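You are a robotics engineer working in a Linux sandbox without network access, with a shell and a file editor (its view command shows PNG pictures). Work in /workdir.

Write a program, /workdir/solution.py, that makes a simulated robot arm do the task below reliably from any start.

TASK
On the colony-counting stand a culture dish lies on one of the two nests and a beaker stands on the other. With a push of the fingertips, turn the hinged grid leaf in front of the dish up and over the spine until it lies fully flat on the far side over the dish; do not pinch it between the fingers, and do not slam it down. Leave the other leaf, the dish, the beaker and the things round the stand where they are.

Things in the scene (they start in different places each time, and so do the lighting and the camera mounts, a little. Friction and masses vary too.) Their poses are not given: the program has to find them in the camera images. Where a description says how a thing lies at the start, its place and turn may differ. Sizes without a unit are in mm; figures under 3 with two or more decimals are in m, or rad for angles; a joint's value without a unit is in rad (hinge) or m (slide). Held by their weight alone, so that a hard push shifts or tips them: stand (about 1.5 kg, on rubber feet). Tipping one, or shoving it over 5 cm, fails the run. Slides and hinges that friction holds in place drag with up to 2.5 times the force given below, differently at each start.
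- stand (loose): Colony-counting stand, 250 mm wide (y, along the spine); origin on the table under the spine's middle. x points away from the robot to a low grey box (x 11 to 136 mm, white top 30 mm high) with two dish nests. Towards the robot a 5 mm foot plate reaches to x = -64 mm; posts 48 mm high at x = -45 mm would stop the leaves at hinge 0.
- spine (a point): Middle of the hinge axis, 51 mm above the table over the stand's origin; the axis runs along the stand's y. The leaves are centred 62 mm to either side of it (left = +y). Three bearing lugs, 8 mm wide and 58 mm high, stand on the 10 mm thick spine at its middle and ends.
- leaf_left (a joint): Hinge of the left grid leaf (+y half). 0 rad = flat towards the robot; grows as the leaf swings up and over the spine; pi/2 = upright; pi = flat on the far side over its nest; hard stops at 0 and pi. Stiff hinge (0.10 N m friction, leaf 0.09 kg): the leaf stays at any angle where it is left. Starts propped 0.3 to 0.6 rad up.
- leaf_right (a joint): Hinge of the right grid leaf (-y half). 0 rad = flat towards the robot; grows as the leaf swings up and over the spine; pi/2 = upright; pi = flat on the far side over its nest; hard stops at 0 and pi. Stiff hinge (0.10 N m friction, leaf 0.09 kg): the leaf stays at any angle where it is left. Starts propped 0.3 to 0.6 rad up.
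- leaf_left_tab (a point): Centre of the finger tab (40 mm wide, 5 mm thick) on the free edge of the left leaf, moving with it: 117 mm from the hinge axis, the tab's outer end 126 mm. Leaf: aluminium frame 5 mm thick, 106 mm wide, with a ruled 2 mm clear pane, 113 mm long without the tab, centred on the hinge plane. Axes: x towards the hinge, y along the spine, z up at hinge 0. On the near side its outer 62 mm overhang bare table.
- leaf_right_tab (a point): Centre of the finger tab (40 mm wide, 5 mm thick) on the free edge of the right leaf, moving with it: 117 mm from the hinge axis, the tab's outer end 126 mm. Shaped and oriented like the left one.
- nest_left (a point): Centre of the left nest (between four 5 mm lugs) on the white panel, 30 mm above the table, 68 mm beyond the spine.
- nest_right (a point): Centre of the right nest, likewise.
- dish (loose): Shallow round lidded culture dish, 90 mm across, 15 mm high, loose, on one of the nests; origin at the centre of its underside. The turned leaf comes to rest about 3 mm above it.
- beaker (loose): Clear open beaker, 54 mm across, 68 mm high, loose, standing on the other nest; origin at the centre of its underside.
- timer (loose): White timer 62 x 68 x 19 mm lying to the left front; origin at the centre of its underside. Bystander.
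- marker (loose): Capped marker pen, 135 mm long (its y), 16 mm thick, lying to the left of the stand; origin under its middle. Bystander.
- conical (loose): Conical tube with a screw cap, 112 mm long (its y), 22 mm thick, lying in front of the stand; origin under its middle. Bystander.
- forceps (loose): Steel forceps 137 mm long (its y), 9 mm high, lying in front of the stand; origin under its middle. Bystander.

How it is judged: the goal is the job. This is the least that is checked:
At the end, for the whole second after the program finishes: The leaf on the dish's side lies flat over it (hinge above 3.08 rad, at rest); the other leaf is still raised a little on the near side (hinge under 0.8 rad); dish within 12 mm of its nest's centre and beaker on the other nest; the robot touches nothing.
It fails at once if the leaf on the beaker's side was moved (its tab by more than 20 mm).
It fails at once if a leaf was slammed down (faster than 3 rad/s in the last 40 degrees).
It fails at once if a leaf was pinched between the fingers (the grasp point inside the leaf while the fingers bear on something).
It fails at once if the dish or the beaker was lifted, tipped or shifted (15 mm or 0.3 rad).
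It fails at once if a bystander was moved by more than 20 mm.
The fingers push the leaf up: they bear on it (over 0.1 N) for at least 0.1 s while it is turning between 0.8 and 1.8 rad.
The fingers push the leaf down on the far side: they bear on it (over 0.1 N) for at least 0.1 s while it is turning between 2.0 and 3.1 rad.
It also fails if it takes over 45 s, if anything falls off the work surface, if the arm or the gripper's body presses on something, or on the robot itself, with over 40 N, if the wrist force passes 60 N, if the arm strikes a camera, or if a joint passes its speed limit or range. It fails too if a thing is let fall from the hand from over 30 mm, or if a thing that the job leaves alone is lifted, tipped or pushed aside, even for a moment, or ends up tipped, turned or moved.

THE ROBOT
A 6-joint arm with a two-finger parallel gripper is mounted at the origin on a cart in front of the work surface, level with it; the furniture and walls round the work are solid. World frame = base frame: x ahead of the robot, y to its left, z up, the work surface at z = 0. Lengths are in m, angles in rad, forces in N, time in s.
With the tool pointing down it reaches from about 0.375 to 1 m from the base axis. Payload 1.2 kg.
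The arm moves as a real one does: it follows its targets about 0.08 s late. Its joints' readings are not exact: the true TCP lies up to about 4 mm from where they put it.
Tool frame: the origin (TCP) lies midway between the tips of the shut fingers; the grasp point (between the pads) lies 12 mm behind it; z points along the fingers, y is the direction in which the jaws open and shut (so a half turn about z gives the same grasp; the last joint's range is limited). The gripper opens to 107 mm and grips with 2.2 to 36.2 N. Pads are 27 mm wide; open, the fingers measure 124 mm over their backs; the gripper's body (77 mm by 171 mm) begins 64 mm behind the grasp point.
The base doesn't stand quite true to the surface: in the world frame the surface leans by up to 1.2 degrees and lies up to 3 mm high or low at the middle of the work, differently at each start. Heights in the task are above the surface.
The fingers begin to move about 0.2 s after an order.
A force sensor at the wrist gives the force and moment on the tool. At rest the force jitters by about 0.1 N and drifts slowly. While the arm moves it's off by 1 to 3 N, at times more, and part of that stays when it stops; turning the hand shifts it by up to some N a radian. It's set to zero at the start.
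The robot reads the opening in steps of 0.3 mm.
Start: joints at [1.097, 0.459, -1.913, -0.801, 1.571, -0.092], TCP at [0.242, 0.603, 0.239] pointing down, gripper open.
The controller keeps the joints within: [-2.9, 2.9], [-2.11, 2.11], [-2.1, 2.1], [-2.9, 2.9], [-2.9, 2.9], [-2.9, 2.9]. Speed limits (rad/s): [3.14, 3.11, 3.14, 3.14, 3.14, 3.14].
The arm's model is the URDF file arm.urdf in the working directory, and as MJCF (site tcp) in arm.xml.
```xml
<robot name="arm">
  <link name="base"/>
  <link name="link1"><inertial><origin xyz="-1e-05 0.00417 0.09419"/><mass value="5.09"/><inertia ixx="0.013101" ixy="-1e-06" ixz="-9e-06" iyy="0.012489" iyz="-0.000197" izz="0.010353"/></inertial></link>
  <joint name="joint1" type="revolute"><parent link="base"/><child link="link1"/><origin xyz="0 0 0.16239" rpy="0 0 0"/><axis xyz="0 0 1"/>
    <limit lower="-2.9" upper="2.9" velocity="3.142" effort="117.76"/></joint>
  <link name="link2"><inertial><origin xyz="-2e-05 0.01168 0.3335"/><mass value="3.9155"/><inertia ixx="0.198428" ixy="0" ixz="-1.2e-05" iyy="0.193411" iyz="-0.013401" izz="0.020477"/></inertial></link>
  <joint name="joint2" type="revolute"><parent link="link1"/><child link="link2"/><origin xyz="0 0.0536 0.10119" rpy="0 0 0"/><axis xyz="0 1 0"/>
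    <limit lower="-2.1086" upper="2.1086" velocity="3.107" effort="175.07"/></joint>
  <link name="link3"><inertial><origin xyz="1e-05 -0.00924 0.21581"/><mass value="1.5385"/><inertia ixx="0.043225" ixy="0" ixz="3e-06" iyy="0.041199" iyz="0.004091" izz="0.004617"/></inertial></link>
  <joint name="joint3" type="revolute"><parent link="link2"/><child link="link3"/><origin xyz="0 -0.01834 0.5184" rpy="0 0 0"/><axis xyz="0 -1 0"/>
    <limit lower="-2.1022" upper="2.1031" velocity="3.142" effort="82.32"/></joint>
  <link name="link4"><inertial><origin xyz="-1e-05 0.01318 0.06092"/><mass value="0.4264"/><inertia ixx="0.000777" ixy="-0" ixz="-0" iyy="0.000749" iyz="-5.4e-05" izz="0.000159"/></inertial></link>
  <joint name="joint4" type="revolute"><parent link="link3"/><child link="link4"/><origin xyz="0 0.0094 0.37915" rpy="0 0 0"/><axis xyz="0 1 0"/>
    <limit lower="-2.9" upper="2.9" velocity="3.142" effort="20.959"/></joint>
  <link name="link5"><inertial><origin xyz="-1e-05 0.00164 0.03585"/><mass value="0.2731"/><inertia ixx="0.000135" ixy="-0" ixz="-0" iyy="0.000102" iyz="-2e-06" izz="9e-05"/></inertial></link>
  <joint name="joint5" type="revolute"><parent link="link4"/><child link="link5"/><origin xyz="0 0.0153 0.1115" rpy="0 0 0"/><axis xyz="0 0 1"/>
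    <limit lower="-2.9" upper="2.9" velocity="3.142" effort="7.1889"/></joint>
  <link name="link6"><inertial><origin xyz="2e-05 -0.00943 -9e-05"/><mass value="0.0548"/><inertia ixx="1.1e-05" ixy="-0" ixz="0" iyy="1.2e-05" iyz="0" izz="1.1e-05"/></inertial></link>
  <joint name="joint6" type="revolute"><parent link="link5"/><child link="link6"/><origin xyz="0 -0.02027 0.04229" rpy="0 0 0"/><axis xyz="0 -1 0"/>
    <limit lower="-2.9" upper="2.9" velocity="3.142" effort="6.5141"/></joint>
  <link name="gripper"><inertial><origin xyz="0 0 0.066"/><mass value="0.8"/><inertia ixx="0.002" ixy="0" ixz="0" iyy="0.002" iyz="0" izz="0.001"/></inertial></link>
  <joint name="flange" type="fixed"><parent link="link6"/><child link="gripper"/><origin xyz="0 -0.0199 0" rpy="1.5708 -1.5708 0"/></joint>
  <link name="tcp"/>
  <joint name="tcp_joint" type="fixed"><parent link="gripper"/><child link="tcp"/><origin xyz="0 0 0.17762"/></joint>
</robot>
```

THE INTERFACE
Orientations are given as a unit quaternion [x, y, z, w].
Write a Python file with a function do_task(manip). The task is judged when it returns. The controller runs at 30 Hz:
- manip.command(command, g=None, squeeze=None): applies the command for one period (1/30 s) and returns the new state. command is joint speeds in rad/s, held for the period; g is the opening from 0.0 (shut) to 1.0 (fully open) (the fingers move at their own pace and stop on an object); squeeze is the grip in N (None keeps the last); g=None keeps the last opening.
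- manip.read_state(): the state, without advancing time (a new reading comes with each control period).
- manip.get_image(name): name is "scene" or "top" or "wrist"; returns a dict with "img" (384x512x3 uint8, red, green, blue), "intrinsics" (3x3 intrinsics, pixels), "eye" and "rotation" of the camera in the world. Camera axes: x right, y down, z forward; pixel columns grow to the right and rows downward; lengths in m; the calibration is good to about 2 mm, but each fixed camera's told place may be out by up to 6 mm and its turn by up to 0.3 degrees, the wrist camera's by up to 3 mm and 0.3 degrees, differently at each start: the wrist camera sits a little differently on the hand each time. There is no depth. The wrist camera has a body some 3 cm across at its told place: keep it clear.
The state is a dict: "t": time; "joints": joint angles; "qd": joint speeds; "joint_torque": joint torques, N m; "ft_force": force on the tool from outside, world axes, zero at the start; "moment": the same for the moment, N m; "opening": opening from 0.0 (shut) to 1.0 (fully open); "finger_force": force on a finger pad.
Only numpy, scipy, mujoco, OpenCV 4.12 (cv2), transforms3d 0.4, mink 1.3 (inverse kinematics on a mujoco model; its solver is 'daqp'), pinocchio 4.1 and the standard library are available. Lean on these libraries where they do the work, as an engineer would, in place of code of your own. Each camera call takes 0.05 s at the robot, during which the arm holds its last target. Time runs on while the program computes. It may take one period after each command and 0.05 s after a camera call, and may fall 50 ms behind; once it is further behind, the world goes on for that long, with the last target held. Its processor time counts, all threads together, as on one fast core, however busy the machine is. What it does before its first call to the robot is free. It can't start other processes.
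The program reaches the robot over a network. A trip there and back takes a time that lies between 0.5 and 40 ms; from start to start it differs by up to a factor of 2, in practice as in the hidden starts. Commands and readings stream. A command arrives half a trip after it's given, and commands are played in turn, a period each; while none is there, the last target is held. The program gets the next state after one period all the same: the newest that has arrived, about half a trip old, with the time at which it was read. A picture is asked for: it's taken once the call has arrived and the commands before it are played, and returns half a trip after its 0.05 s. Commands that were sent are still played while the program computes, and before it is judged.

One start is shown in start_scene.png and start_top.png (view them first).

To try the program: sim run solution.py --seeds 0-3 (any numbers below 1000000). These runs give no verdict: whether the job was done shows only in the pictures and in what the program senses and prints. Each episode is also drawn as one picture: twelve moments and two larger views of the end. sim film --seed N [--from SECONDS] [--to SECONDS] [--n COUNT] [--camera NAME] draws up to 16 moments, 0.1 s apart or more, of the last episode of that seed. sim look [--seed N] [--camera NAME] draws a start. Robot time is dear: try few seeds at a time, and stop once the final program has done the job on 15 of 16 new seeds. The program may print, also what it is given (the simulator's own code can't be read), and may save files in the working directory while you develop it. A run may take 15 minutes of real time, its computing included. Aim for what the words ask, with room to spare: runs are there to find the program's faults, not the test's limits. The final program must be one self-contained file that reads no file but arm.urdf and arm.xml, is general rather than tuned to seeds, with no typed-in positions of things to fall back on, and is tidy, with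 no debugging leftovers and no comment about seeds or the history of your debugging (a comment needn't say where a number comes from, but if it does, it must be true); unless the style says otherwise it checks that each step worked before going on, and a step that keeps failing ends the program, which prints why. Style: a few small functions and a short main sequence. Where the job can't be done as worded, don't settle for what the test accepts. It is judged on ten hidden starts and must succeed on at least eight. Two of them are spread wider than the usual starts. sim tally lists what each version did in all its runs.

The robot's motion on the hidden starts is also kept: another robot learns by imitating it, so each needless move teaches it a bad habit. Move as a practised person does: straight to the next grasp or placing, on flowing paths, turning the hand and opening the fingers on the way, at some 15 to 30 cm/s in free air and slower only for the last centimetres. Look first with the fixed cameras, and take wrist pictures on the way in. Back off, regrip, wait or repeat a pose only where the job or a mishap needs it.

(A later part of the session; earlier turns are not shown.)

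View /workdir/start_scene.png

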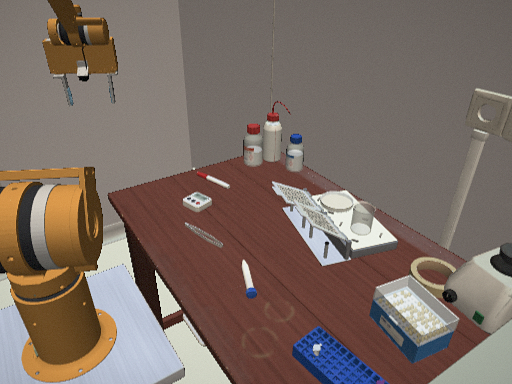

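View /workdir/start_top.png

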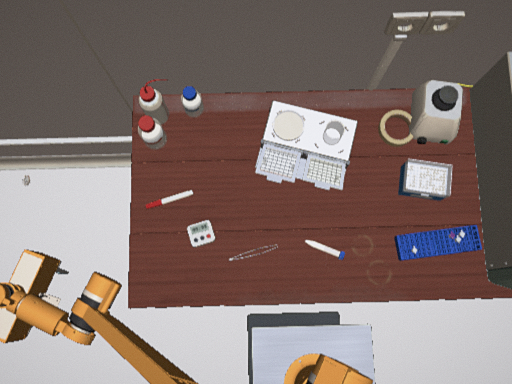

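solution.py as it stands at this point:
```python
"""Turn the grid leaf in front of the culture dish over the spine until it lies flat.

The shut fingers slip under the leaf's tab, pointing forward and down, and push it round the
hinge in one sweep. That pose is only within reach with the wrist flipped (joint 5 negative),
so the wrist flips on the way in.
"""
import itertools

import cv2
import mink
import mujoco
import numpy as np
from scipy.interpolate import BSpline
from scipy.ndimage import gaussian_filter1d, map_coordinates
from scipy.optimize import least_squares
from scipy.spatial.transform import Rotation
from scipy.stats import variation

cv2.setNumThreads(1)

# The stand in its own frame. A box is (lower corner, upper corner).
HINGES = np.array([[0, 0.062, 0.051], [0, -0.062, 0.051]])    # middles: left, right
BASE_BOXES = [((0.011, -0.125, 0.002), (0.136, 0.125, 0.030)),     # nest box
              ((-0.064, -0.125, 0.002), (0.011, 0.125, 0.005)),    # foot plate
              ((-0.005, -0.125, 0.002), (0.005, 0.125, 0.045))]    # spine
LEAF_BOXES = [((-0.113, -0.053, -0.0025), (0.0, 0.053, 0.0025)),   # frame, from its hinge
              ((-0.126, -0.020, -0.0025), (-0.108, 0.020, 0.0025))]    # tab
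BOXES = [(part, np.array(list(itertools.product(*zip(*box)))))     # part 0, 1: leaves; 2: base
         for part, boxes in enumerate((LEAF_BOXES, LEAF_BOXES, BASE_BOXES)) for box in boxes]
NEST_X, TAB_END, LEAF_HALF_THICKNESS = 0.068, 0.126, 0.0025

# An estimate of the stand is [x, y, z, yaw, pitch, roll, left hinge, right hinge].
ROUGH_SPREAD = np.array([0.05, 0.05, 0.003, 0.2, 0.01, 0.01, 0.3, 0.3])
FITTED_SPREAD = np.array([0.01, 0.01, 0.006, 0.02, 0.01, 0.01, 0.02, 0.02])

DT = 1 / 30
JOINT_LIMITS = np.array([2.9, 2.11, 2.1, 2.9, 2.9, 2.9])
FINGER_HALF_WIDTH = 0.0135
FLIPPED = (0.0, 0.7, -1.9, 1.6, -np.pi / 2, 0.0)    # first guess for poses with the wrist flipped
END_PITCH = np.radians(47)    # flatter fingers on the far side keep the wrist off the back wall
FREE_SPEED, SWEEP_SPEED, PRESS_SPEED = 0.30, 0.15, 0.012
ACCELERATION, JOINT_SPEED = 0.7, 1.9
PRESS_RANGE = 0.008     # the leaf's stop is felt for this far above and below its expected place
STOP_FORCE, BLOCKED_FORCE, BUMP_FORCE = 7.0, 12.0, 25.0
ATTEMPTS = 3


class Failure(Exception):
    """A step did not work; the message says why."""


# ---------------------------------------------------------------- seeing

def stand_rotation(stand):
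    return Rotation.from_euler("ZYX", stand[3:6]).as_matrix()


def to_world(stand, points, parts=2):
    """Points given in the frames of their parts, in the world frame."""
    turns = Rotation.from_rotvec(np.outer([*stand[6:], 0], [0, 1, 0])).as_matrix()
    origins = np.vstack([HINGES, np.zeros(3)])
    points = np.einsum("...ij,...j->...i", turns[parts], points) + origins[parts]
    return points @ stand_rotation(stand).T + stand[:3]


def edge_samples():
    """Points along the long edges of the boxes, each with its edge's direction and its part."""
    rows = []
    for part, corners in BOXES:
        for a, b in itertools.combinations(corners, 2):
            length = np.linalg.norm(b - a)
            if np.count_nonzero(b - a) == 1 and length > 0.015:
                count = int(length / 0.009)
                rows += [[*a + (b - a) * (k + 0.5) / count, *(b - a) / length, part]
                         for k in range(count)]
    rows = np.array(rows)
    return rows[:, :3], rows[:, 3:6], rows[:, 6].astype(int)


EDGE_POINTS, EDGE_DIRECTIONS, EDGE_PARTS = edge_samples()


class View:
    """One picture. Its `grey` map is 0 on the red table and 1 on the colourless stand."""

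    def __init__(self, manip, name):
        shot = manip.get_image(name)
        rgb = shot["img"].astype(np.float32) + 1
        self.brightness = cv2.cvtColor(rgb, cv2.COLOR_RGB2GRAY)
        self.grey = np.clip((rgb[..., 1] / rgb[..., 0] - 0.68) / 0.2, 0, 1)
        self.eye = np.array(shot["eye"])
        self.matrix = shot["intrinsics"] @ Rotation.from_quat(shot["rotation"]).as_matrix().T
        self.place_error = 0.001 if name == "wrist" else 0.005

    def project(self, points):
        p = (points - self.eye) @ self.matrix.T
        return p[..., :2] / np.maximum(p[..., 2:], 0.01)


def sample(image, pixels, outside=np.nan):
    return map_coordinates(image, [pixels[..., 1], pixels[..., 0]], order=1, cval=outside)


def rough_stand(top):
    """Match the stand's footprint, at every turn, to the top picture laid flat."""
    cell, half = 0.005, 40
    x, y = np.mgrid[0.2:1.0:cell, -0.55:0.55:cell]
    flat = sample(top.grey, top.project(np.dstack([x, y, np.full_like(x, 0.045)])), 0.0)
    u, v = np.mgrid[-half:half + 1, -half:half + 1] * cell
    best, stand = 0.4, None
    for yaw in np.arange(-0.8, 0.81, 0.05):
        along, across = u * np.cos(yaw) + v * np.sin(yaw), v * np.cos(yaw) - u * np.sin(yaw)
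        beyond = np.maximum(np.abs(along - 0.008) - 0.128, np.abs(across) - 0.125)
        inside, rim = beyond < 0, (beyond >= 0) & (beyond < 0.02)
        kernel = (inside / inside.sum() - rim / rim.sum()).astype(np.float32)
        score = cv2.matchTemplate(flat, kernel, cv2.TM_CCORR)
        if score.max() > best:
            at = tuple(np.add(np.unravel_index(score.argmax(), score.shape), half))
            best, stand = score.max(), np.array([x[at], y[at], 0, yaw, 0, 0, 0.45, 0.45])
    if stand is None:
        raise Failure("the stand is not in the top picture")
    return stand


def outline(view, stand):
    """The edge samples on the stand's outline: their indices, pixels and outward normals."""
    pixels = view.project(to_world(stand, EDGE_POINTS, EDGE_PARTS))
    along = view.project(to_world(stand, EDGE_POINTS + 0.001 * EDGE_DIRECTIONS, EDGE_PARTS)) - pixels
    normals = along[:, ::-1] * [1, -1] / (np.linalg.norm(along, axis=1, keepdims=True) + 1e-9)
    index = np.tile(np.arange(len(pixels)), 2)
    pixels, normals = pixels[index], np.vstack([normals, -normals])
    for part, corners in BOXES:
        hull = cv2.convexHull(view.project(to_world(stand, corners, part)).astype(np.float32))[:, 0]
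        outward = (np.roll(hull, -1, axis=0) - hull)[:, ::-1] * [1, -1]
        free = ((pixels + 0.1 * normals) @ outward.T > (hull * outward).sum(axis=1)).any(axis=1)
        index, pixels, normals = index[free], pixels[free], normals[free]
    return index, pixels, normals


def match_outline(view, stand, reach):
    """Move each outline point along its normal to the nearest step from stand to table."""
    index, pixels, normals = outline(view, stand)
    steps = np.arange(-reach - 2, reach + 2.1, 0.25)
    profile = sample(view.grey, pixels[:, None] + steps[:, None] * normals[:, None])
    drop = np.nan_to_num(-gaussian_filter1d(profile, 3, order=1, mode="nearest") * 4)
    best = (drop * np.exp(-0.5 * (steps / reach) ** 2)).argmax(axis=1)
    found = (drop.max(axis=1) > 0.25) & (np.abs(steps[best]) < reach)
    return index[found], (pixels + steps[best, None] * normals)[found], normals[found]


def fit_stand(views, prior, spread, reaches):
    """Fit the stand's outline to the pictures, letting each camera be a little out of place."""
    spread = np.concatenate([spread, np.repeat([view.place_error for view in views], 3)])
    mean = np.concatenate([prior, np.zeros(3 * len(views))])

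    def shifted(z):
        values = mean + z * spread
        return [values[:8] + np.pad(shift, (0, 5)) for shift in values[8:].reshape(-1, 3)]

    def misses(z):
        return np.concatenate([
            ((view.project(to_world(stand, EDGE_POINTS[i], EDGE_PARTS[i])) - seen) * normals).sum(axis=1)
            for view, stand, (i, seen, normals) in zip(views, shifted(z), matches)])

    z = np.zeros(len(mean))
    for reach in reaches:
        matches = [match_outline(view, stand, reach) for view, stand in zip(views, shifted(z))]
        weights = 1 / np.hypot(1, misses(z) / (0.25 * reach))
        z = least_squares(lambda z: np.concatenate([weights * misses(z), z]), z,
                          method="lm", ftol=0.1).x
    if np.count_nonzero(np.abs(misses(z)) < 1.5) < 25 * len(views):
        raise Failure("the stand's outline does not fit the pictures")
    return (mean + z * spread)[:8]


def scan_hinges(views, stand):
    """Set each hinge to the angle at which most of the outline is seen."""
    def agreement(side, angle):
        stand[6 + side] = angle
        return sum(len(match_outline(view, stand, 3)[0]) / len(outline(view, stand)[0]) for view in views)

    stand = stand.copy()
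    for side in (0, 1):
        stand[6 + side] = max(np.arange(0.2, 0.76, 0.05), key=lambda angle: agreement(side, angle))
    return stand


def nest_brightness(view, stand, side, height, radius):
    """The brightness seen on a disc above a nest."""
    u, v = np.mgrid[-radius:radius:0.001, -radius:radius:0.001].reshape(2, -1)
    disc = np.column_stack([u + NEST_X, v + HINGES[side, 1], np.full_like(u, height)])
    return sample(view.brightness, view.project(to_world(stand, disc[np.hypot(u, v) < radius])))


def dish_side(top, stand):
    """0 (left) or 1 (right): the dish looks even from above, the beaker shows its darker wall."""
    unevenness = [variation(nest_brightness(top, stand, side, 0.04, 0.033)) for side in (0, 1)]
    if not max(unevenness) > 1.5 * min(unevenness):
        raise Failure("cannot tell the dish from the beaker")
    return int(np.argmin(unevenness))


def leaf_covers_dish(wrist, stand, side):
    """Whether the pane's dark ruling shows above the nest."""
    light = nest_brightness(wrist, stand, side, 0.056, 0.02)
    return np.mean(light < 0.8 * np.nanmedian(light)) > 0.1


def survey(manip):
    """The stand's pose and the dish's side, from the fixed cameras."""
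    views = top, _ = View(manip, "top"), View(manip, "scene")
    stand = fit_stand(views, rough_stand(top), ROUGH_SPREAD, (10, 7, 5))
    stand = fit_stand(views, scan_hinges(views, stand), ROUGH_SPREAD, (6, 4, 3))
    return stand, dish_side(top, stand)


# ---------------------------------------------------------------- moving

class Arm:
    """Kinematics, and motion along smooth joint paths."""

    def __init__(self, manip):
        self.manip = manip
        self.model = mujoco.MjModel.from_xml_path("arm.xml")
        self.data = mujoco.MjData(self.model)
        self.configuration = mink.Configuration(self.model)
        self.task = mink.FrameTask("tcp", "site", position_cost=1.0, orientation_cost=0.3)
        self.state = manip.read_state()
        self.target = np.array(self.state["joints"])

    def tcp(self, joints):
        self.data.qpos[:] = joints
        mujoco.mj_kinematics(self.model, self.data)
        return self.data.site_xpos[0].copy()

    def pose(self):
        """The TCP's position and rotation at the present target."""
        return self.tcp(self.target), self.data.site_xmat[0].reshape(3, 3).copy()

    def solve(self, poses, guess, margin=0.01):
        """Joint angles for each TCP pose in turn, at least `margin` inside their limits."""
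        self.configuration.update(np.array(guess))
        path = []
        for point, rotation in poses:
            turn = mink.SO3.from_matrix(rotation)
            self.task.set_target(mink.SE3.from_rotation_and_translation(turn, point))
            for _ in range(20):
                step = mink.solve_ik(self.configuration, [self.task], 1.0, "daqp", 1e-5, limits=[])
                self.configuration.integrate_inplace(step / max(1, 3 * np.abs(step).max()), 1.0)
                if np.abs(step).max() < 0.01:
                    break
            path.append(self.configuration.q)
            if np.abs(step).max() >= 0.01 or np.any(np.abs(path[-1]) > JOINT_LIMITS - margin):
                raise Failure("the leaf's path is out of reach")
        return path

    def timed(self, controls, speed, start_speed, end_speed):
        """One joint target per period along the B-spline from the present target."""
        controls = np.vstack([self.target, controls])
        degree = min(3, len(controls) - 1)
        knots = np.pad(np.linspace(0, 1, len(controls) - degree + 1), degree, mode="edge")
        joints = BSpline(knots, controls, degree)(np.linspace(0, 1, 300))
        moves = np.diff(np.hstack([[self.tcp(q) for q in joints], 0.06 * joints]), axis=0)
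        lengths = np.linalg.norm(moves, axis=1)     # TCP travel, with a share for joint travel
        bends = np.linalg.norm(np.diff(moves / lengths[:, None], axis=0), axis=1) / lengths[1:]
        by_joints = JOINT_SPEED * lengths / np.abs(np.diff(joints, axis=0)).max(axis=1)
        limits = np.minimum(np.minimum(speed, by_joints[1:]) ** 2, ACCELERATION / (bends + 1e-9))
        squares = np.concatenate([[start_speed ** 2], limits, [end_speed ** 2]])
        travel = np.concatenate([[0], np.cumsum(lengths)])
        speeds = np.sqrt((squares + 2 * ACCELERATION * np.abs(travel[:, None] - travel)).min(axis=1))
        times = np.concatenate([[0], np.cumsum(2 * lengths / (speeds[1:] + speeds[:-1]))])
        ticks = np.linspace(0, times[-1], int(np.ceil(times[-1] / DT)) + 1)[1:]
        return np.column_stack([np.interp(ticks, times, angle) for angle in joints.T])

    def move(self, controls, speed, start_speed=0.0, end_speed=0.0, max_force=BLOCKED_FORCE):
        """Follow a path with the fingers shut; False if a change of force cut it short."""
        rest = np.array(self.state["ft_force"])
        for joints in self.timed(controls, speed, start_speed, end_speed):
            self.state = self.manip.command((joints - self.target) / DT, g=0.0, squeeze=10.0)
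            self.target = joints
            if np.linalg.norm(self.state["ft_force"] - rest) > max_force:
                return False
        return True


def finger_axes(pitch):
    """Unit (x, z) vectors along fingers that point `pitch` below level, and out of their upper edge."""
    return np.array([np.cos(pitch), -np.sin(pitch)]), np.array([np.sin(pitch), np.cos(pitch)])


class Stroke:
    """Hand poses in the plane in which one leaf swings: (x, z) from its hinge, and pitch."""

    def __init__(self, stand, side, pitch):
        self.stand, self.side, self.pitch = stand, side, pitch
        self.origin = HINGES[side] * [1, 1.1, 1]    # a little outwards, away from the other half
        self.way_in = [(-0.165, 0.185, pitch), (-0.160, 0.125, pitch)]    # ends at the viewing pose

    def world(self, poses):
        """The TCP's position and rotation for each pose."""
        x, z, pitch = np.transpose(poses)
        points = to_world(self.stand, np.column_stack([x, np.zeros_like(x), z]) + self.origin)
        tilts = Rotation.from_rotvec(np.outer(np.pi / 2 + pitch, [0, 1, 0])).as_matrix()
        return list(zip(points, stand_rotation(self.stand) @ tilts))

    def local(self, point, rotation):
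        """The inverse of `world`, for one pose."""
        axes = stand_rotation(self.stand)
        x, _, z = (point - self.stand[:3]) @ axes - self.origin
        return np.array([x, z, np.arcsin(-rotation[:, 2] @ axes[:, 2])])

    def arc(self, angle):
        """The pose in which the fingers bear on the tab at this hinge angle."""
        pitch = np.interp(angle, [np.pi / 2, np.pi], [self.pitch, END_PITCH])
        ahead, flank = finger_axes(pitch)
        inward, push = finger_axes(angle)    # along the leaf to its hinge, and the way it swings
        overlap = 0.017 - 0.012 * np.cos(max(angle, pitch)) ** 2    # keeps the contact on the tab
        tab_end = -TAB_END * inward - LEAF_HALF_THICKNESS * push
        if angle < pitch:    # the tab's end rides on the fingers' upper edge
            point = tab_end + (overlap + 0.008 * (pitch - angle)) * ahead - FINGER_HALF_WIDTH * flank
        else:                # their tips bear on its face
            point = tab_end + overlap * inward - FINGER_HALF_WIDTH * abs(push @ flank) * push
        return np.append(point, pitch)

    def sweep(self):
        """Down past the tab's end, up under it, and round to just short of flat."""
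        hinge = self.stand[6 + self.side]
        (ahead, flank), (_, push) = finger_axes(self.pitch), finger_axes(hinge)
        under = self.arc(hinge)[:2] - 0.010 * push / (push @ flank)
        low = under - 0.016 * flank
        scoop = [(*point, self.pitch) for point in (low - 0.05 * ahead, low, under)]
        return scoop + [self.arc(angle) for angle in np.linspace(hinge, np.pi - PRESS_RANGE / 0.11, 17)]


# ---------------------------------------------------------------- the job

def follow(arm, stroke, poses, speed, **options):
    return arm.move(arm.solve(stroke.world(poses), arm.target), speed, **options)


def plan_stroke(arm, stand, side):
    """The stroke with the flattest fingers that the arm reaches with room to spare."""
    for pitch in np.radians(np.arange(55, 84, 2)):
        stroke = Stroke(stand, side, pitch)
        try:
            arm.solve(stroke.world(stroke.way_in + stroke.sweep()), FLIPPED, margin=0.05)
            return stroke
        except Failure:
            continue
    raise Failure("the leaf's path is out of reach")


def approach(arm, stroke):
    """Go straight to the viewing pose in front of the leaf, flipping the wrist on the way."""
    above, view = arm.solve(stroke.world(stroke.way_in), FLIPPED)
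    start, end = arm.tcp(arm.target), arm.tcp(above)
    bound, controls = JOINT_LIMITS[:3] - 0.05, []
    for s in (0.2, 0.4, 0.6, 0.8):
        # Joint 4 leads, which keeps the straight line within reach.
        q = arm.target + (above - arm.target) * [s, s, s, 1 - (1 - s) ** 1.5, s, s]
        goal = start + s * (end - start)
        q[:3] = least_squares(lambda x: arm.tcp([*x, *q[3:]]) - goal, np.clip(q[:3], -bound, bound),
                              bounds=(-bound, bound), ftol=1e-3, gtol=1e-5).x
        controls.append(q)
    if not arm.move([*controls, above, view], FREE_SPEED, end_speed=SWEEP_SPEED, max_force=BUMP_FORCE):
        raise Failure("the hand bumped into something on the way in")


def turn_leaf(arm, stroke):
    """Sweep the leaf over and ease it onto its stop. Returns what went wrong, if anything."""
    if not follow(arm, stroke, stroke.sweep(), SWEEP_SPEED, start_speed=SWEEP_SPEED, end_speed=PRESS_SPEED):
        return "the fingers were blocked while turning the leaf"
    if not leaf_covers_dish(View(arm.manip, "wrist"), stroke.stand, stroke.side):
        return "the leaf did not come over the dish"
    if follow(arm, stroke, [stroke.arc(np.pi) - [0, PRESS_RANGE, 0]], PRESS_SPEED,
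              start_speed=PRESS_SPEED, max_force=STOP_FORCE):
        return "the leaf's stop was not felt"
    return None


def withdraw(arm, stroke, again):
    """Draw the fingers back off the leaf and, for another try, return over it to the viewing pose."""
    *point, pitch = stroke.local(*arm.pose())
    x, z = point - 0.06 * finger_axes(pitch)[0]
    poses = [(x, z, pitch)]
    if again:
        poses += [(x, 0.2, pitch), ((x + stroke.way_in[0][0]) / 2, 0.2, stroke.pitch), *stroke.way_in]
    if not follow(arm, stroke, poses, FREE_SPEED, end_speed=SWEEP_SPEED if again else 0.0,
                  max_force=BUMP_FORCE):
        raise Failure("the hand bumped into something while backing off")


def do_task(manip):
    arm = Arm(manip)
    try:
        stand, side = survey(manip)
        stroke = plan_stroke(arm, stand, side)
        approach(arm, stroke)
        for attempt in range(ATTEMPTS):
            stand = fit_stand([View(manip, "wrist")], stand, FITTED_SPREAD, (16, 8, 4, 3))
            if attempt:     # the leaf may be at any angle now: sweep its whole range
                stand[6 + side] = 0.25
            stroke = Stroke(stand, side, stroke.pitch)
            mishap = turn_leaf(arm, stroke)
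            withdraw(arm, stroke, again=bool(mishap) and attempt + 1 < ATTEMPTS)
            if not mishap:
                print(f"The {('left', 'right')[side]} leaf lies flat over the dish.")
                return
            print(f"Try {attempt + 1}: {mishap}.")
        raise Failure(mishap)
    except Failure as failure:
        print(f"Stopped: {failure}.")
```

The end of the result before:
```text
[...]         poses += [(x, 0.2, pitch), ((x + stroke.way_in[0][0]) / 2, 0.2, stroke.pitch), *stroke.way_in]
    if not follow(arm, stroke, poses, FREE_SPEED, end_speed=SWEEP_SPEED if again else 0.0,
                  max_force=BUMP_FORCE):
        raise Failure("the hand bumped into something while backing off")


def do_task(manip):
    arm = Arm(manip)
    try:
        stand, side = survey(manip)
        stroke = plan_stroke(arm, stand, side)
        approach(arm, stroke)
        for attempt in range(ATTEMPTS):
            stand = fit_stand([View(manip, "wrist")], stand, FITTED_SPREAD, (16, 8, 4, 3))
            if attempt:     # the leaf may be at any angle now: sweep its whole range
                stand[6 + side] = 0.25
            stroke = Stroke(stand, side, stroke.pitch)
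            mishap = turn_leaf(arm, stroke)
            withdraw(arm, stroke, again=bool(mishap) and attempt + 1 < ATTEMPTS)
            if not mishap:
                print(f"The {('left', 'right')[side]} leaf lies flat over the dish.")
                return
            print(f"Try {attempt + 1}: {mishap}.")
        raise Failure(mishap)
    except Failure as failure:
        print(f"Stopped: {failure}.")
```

```bash
cd /workdir; python3 - <<'E'
s=open('solution.py').read()
def rep(a,b):
    global s
    assert a in s,a
    s=s.replace(a,b)
rep('''def plan_stroke(arm, stand, side):
    """The stroke with the flattest fingers that the arm reaches with room to spare."""
    for pitch in np.radians(np.arange(55, 84, 2)):''','''def plan_stroke(arm, stand, side, flattest=START_PITCH, margin=0.05):
    """The stroke with the flattest fingers that keeps the joints `margin` inside their limits."""
    for pitch in np.arange(flattest, np.radians(86), np.radians(2)):''')
rep("FLIPPED, margin=0.05)\n            return","FLIPPED, margin)\n            return")
rep("stroke = Stroke(stand, side, stroke.pitch)\n            mishap","stroke = plan_stroke(arm, stand, side, stroke.pitch, margin=0.015)\n            mishap")
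rep("END_PITCH = np.radians(47)    # flatter","START_PITCH = np.radians(55)  # of the fingers below level; steeper where the reach needs it\nEND_PITCH = np.radians(47)    # flatter")
rep("    views = top, _ = View(manip, \"top\"), View(manip, \"scene\")\n","    top = View(manip, \"top\")\n    views = [top, View(manip, \"scene\")]\n")
rep("        speeds = np.sqrt((sq","        # The highest speed at each point from which every other point's limit can be met.\n        speeds = np.sqrt((sq")
rep("    z = np.zeros(len(mean))\n","    z = np.zeros(len(mean))    # departure from the prior, in spreads\n")
open('solution.py','w').write(s)
E
cat solution.py dev/wrap.py > dev/run.py; for s in 6 10; do sim run dev/run.py --seeds $s; done;  OMP_NUM_THREADS=1 python3 dev/summ.py 8 9; sim film --seed 6 --from 2.6 --to 7.6 --n 16 --camera scene | tee dev/o; cp $(grep -o '/workdir.*png' dev/o) dev/b.png
```

View /workdir/dev/a.png

View /workdir/dev/b.png

```text
seed 6: ran (9.12 s, 0.13 s of it while the program computed)
  peaks (forces smoothed over 0.04 s; joint_speed as a share of its limit): {'wrist_N': 10.44, 'joint_speed': 0.6}
  printed:
    The left leaf lies flat over the dish.
    rec 8
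seed 6 drawn, picture: /workdir/pics/film_11_6.png
1 run
seed 10: ran (9.34 s, 0.12 s of it while the program computed)
  peaks (forces smoothed over 0.04 s; joint_speed as a share of its limit): {'wrist_N': 9.98, 'joint_speed': 0.52}
  printed:
    The right leaf lies flat over the dish.
    rec 9
seed 10 drawn, picture: /workdir/pics/film_12_10.png
1 run
8 side 0 [ 0.59  0.12 -0.05  0.6   0.56] d(mm) [0.1 1.4 3.1] dh 0.0 pitch 55 yel [0.01 0.14] grid 0.26 Fapp 5.5 Fsw 5.4 Fstop 9.5 stop dz -4.4 j4x 0.686 q4 1.91 hold 0.08
9 side 1 [ 0.58  0.01 -0.2   0.53  0.56] d(mm) [ 1.4 -3.2  0.8] dh -0.004 pitch 67 yel [0.11 0.  ] grid 0.35 Fapp 4.8 Fsw 4.3 Fstop 10.2 stop dz 1.2 j4x 0.661 q4 2.03 hold 0.09
picture: /workdir/pics/part_0_6.png
```

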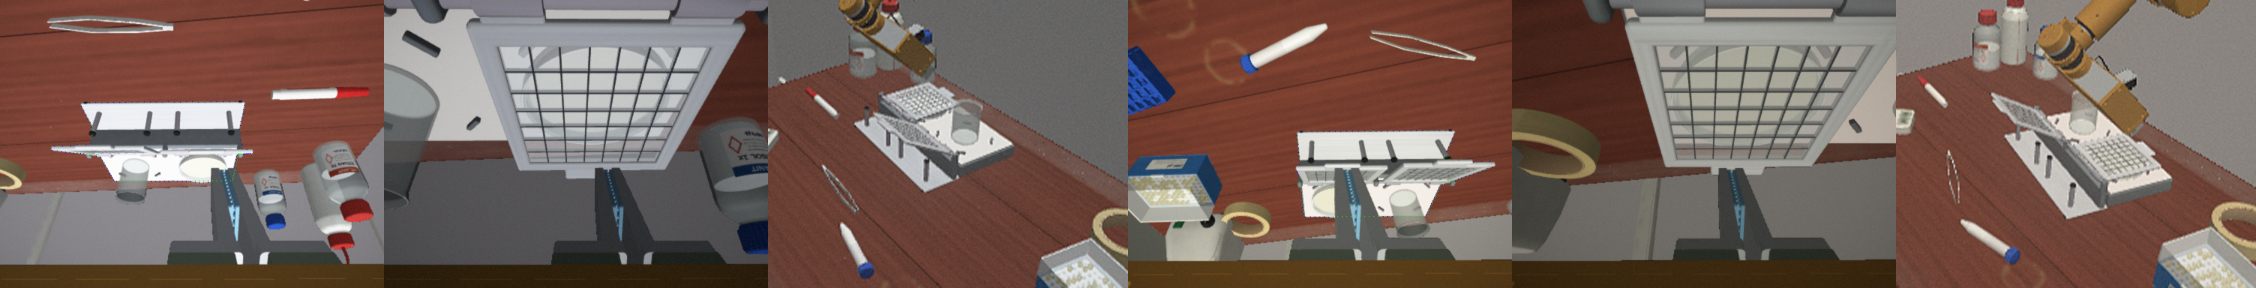

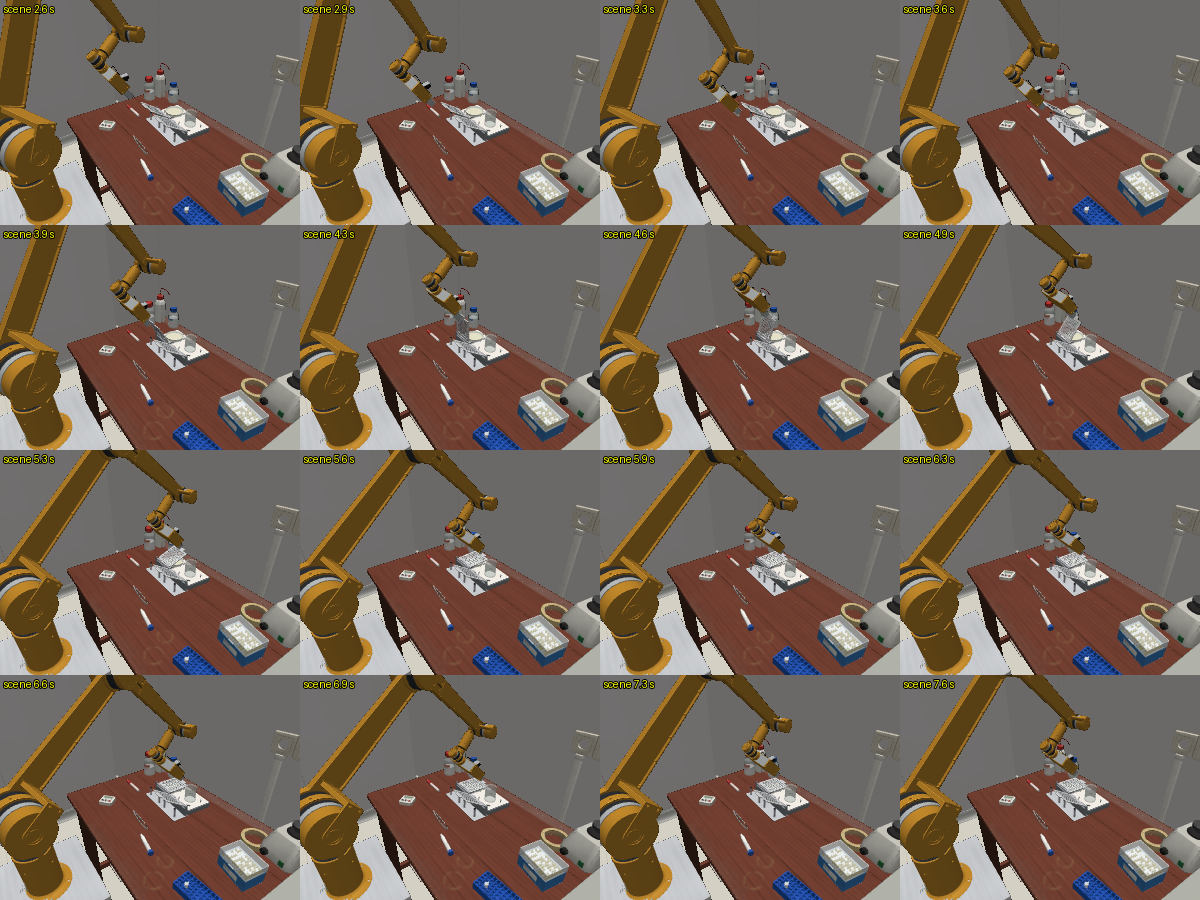

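```bash
cd /workdir; python3 - <<'E'
s=open('solution.py').read()
def rep(a,b):
    global s
    assert a in s,a
    s=s.replace(a,b)
rep("PRESS_RANGE = 0.008     # the leaf's stop is felt for this far above and below its expected place","PRESS_FROM, PRESS_TO = 0.008, 0.015    # the leaf's stop is felt for above and below its expected place")
rep("np.pi - PRESS_RANGE /","np.pi - PRESS_FROM /"); rep("[0, PRESS_RANGE, 0]","[0, PRESS_TO, 0]")
open('solution.py','w').write(s)
E
sim run solution.py --seeds 100-107
```

```text
seed 100: ran (9.02 s, 0.14 s of it while the program computed)
  peaks (forces smoothed over 0.04 s; joint_speed as a share of its limit): {'wrist_N': 13.0, 'joint_speed': 0.53}
  printed:
    The left leaf lies flat over the dish.
seed 101: ran (9.34 s, 0.13 s of it while the program computed)
  peaks (forces smoothed over 0.04 s; joint_speed as a share of its limit): {'wrist_N': 9.36, 'joint_speed': 0.49}
  printed:
    The right leaf lies flat over the dish.
seed 102: ran (9.02 s, 0.14 s of it while the program computed)
  peaks (forces smoothed over 0.04 s; joint_speed as a share of its limit): {'wrist_N': 8.42, 'joint_speed': 0.48}
  printed:
    The right leaf lies flat over the dish.
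seed 103: ran (8.77 s, 0.16 s of it while the program computed)
  peaks (forces smoothed over 0.04 s; joint_speed as a share of its limit): {'wrist_N': 9.39, 'joint_speed': 0.6}
  printed:
    The left leaf lies flat over the dish.
seed 104: ran (8.48 s, 0.17 s of it while the program computed)
  peaks (forces smoothed over 0.04 s; joint_speed as a share of its limit): {'wrist_N': 9.3, 'joint_speed': 0.6}
  printed:
    The left leaf lies flat over the dish.
seed 105: ran (9.26 s, 0.17 s of it while the program computed)
  peaks (forces smoothed over 0.04 s; joint_speed as a share of its limit): {'wrist_N': 9.49, 'joint_speed': 0.51}
  printed:
    The right leaf lies flat over the dish.
seed 106: ran (9.31 s, 0.13 s of it while the program computed)
  peaks (forces smoothed over 0.04 s; joint_speed as a share of its limit): {'wrist_N': 9.19, 'joint_speed': 0.55}
  printed:
    The left leaf lies flat over the dish.
seed 107: ran (9.24 s, 0.09 s of it while the program computed)
  peaks (forces smoothed over 0.04 s; joint_speed as a share of its limit): {'wrist_N': 9.68, 'joint_speed': 0.48}
  printed:
    The right leaf lies flat over the dish.
seed 100 drawn, picture: /workdir/pics/film_20_100.png
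seed 101 drawn, picture: /workdir/pics/film_20_101.png
seed 102 drawn, picture: /workdir/pics/film_20_102.png
seed 103 drawn, picture: /workdir/pics/film_20_103.png
seed 104 drawn, picture: /workdir/pics/film_20_104.png
seed 105 drawn, picture: /workdir/pics/film_20_105.png
seed 106 drawn, picture: /workdir/pics/film_20_106.png
seed 107 drawn, picture: /workdir/pics/film_20_107.png
8 run
```

```bash
cd /workdir; sim run solution.py --seeds 108-115 | grep -v drawn; python3 -c "
import cv2,glob,numpy as np
for name,rg in (('a',range(100,108)),('b',range(108,116))):
  t=[]
  for s in rg:
    im=cv2.imread(glob.glob(f'pics/film_*_{s}.png')[0])
    z=lambda c:cv2.resize(c,(360,300),interpolation=cv2.INTER_CUBIC)
    t.append(np.hstack([z(im[60:210,80:260]),z(im[510:660,980:1160]),cv2.resize(im[675:,:600],(400,300))]))
  cv2.imwrite(f'dev/{name}.png',np.vstack([np.hstack(t[i:i+2]) for i in range(0,8,2)]))
"; sim tally
```

View /workdir/dev/a.png

View /workdir/dev/b.png

```text
seed 108: ran (8.55 s, 0.14 s of it while the program computed)
  peaks (forces smoothed over 0.04 s; joint_speed as a share of its limit): {'wrist_N': 9.92, 'joint_speed': 0.6}
  printed:
    The right leaf lies flat over the dish.
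seed 109: ran (8.64 s, 0.12 s of it while the program computed)
  peaks (forces smoothed over 0.04 s; joint_speed as a share of its limit): {'wrist_N': 9.47, 'joint_speed': 0.6}
  printed:
    The left leaf lies flat over the dish.
seed 110: ran (9.06 s, 0.15 s of it while the program computed)
  peaks (forces smoothed over 0.04 s; joint_speed as a share of its limit): {'wrist_N': 9.66, 'joint_speed': 0.57}
  printed:
    The left leaf lies flat over the dish.
seed 111: ran (8.97 s, 0.13 s of it while the program computed)
  peaks (forces smoothed over 0.04 s; joint_speed as a share of its limit): {'wrist_N': 10.2, 'joint_speed': 0.6}
  printed:
    The left leaf lies flat over the dish.
seed 112: ran (8.72 s, 0.14 s of it while the program computed)
  peaks (forces smoothed over 0.04 s; joint_speed as a share of its limit): {'wrist_N': 9.63, 'joint_speed': 0.56}
  printed:
    The left leaf lies flat over the dish.
seed 113: ran (10.33 s, 0.16 s of it while the program computed)
  peaks (forces smoothed over 0.04 s; joint_speed as a share of its limit): {'wrist_N': 9.15, 'joint_speed': 0.56}
  printed:
    The right leaf lies flat over the dish.
seed 114: ran (9.21 s, 0.13 s of it while the program computed)
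  peaks (forces smoothed over 0.04 s; joint_speed as a share of its limit): {'wrist_N': 10.52, 'joint_speed': 0.6}
  printed:
    The left leaf lies flat over the dish.
seed 115: ran (8.98 s, 0.13 s of it while the program computed)
  peaks (forces smoothed over 0.04 s; joint_speed as a share of its limit): {'wrist_N': 10.88, 'joint_speed': 0.53}
  printed:
    The right leaf lies flat over the dish.
8 run
version 1, dev/probe.py: 2 runs, on seeds 0-1; peak wrist force 0 N, highest fall 0 mm, largest shift of a thing to be left alone 0 mm
version 2, dev/run.py: 1 runs, on seeds 0; peak wrist force 8 N, highest fall 0 mm, largest shift of a thing to be left alone 0 mm
version 3, dev/run.py: 6 runs, on seeds 1,3,8-9,11,13; peak wrist force 9 N, highest fall 0 mm, largest shift of a thing to be left alone 0 mm
version 4, dev/fault.py: 1 runs, on seeds 12; peak wrist force 8 N, highest fall 0 mm, largest shift of a thing to be left alone 0 mm
version 5, dev/run.py: 2 runs, on seeds 6,10; peak wrist force 10 N, highest fall 0 mm, largest shift of a thing to be left alone 0 mm
version 6, solution.py as it stands: 16 runs, on seeds 100-115; peak wrist force 13 N, highest fall 0 mm, largest shift of a thing to be left alone 0 mm
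```

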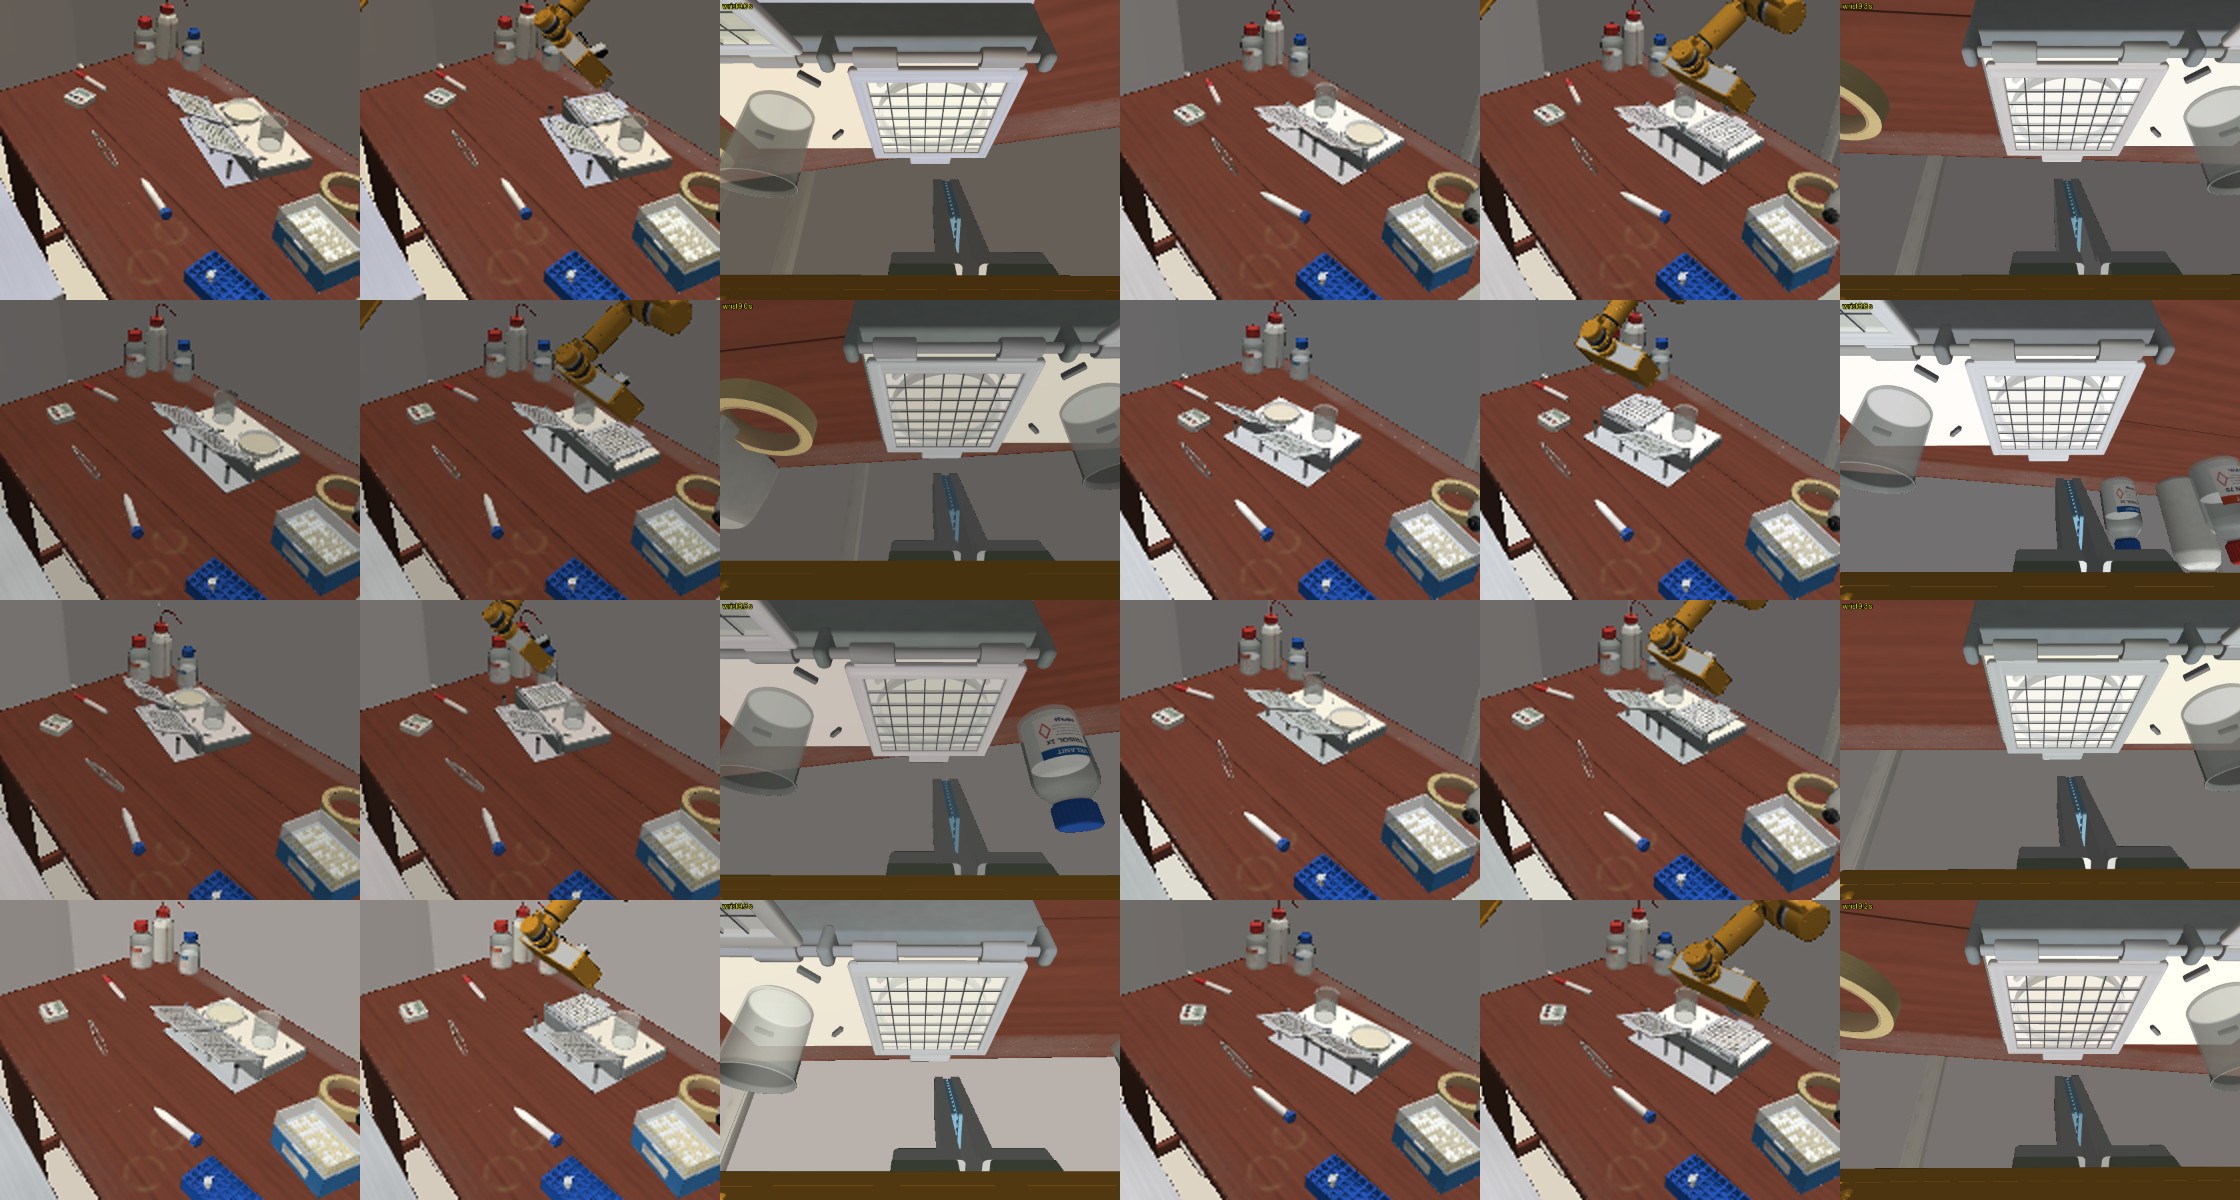

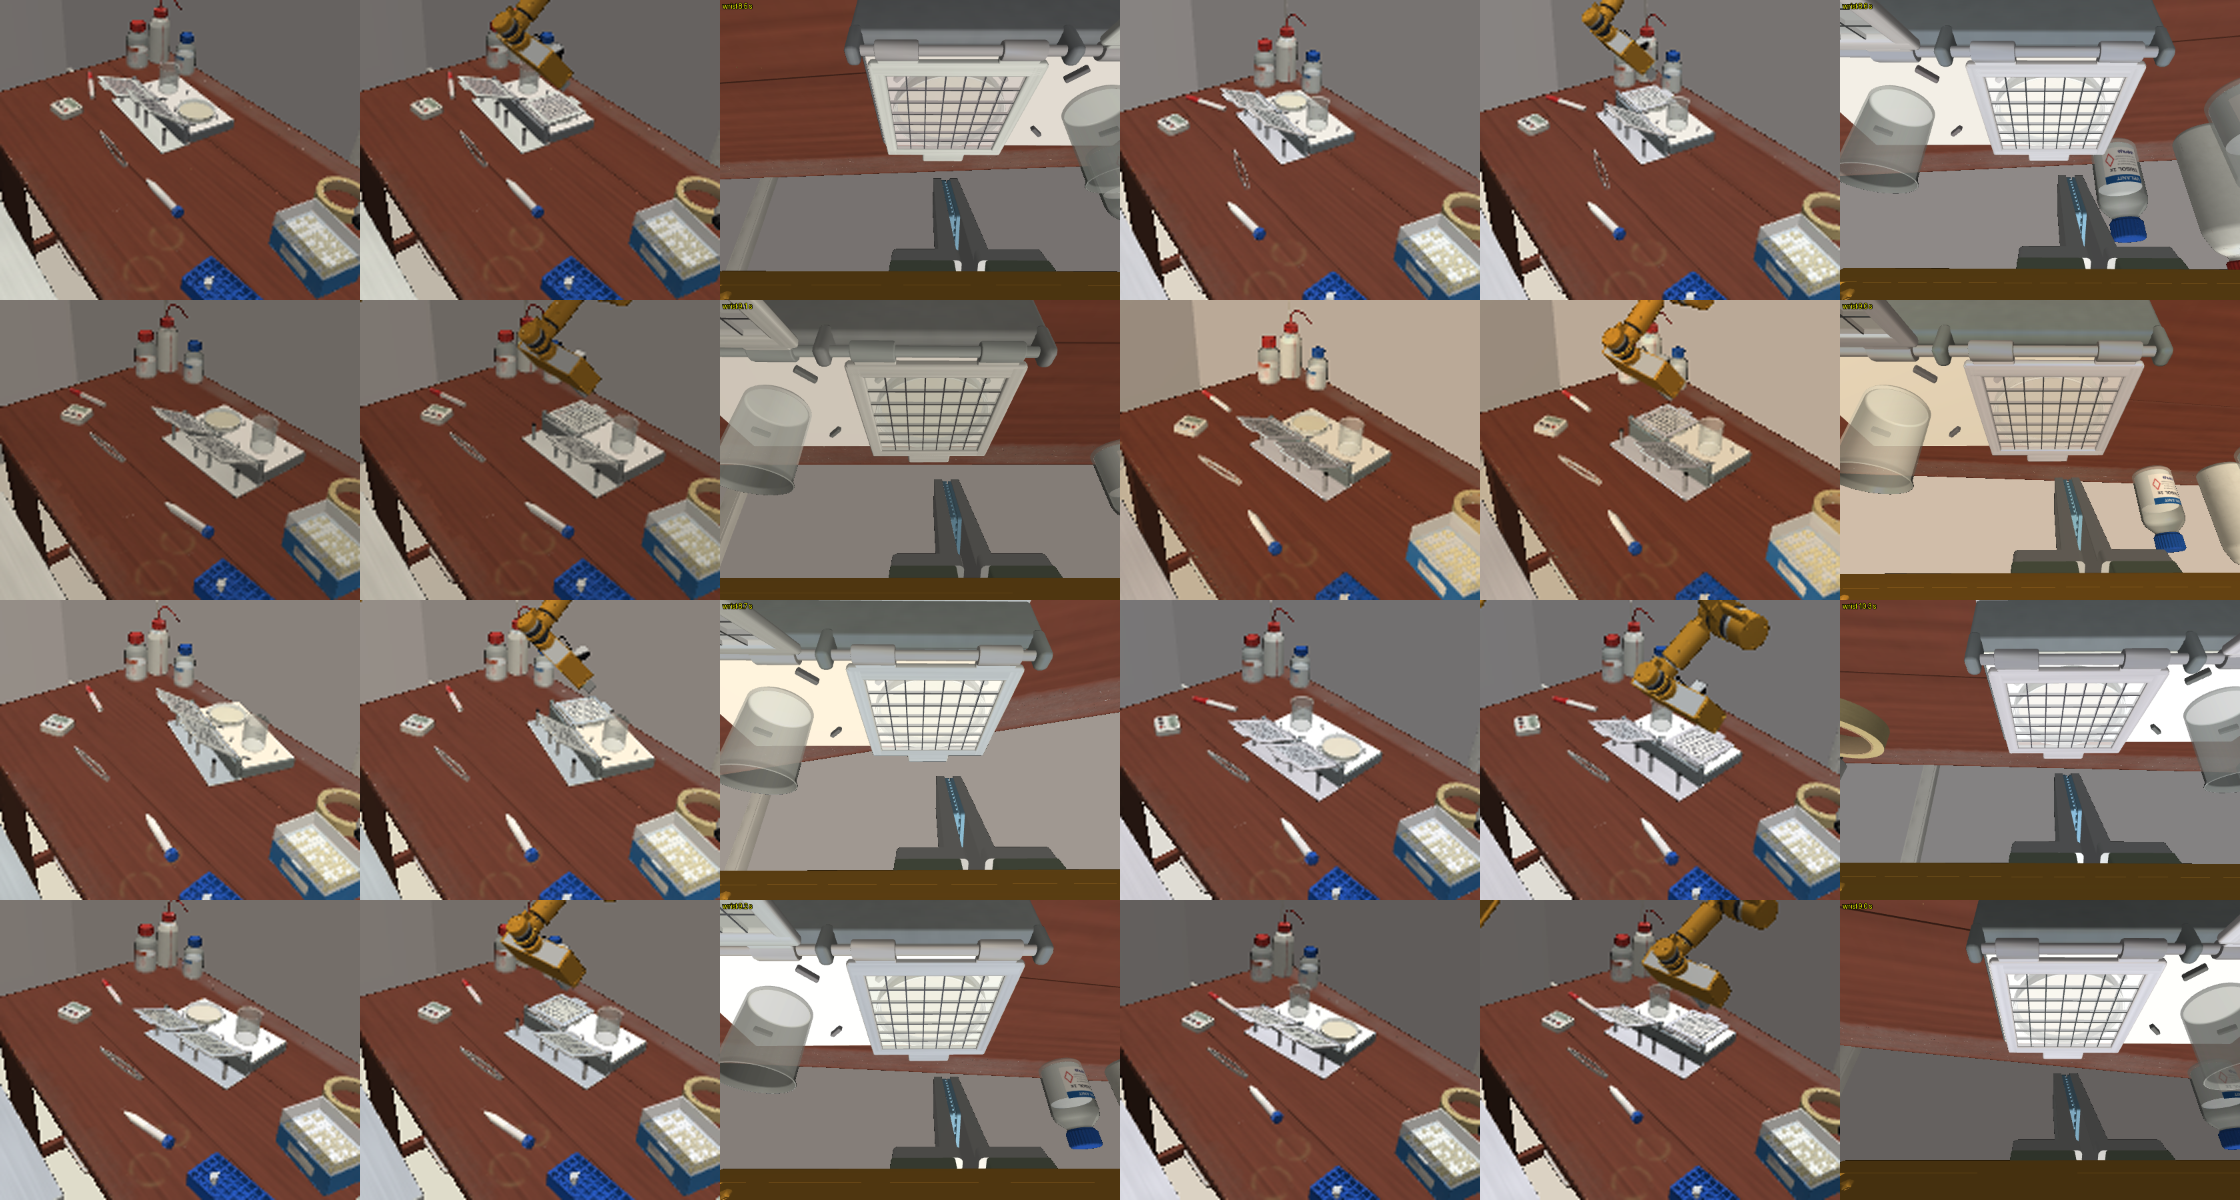

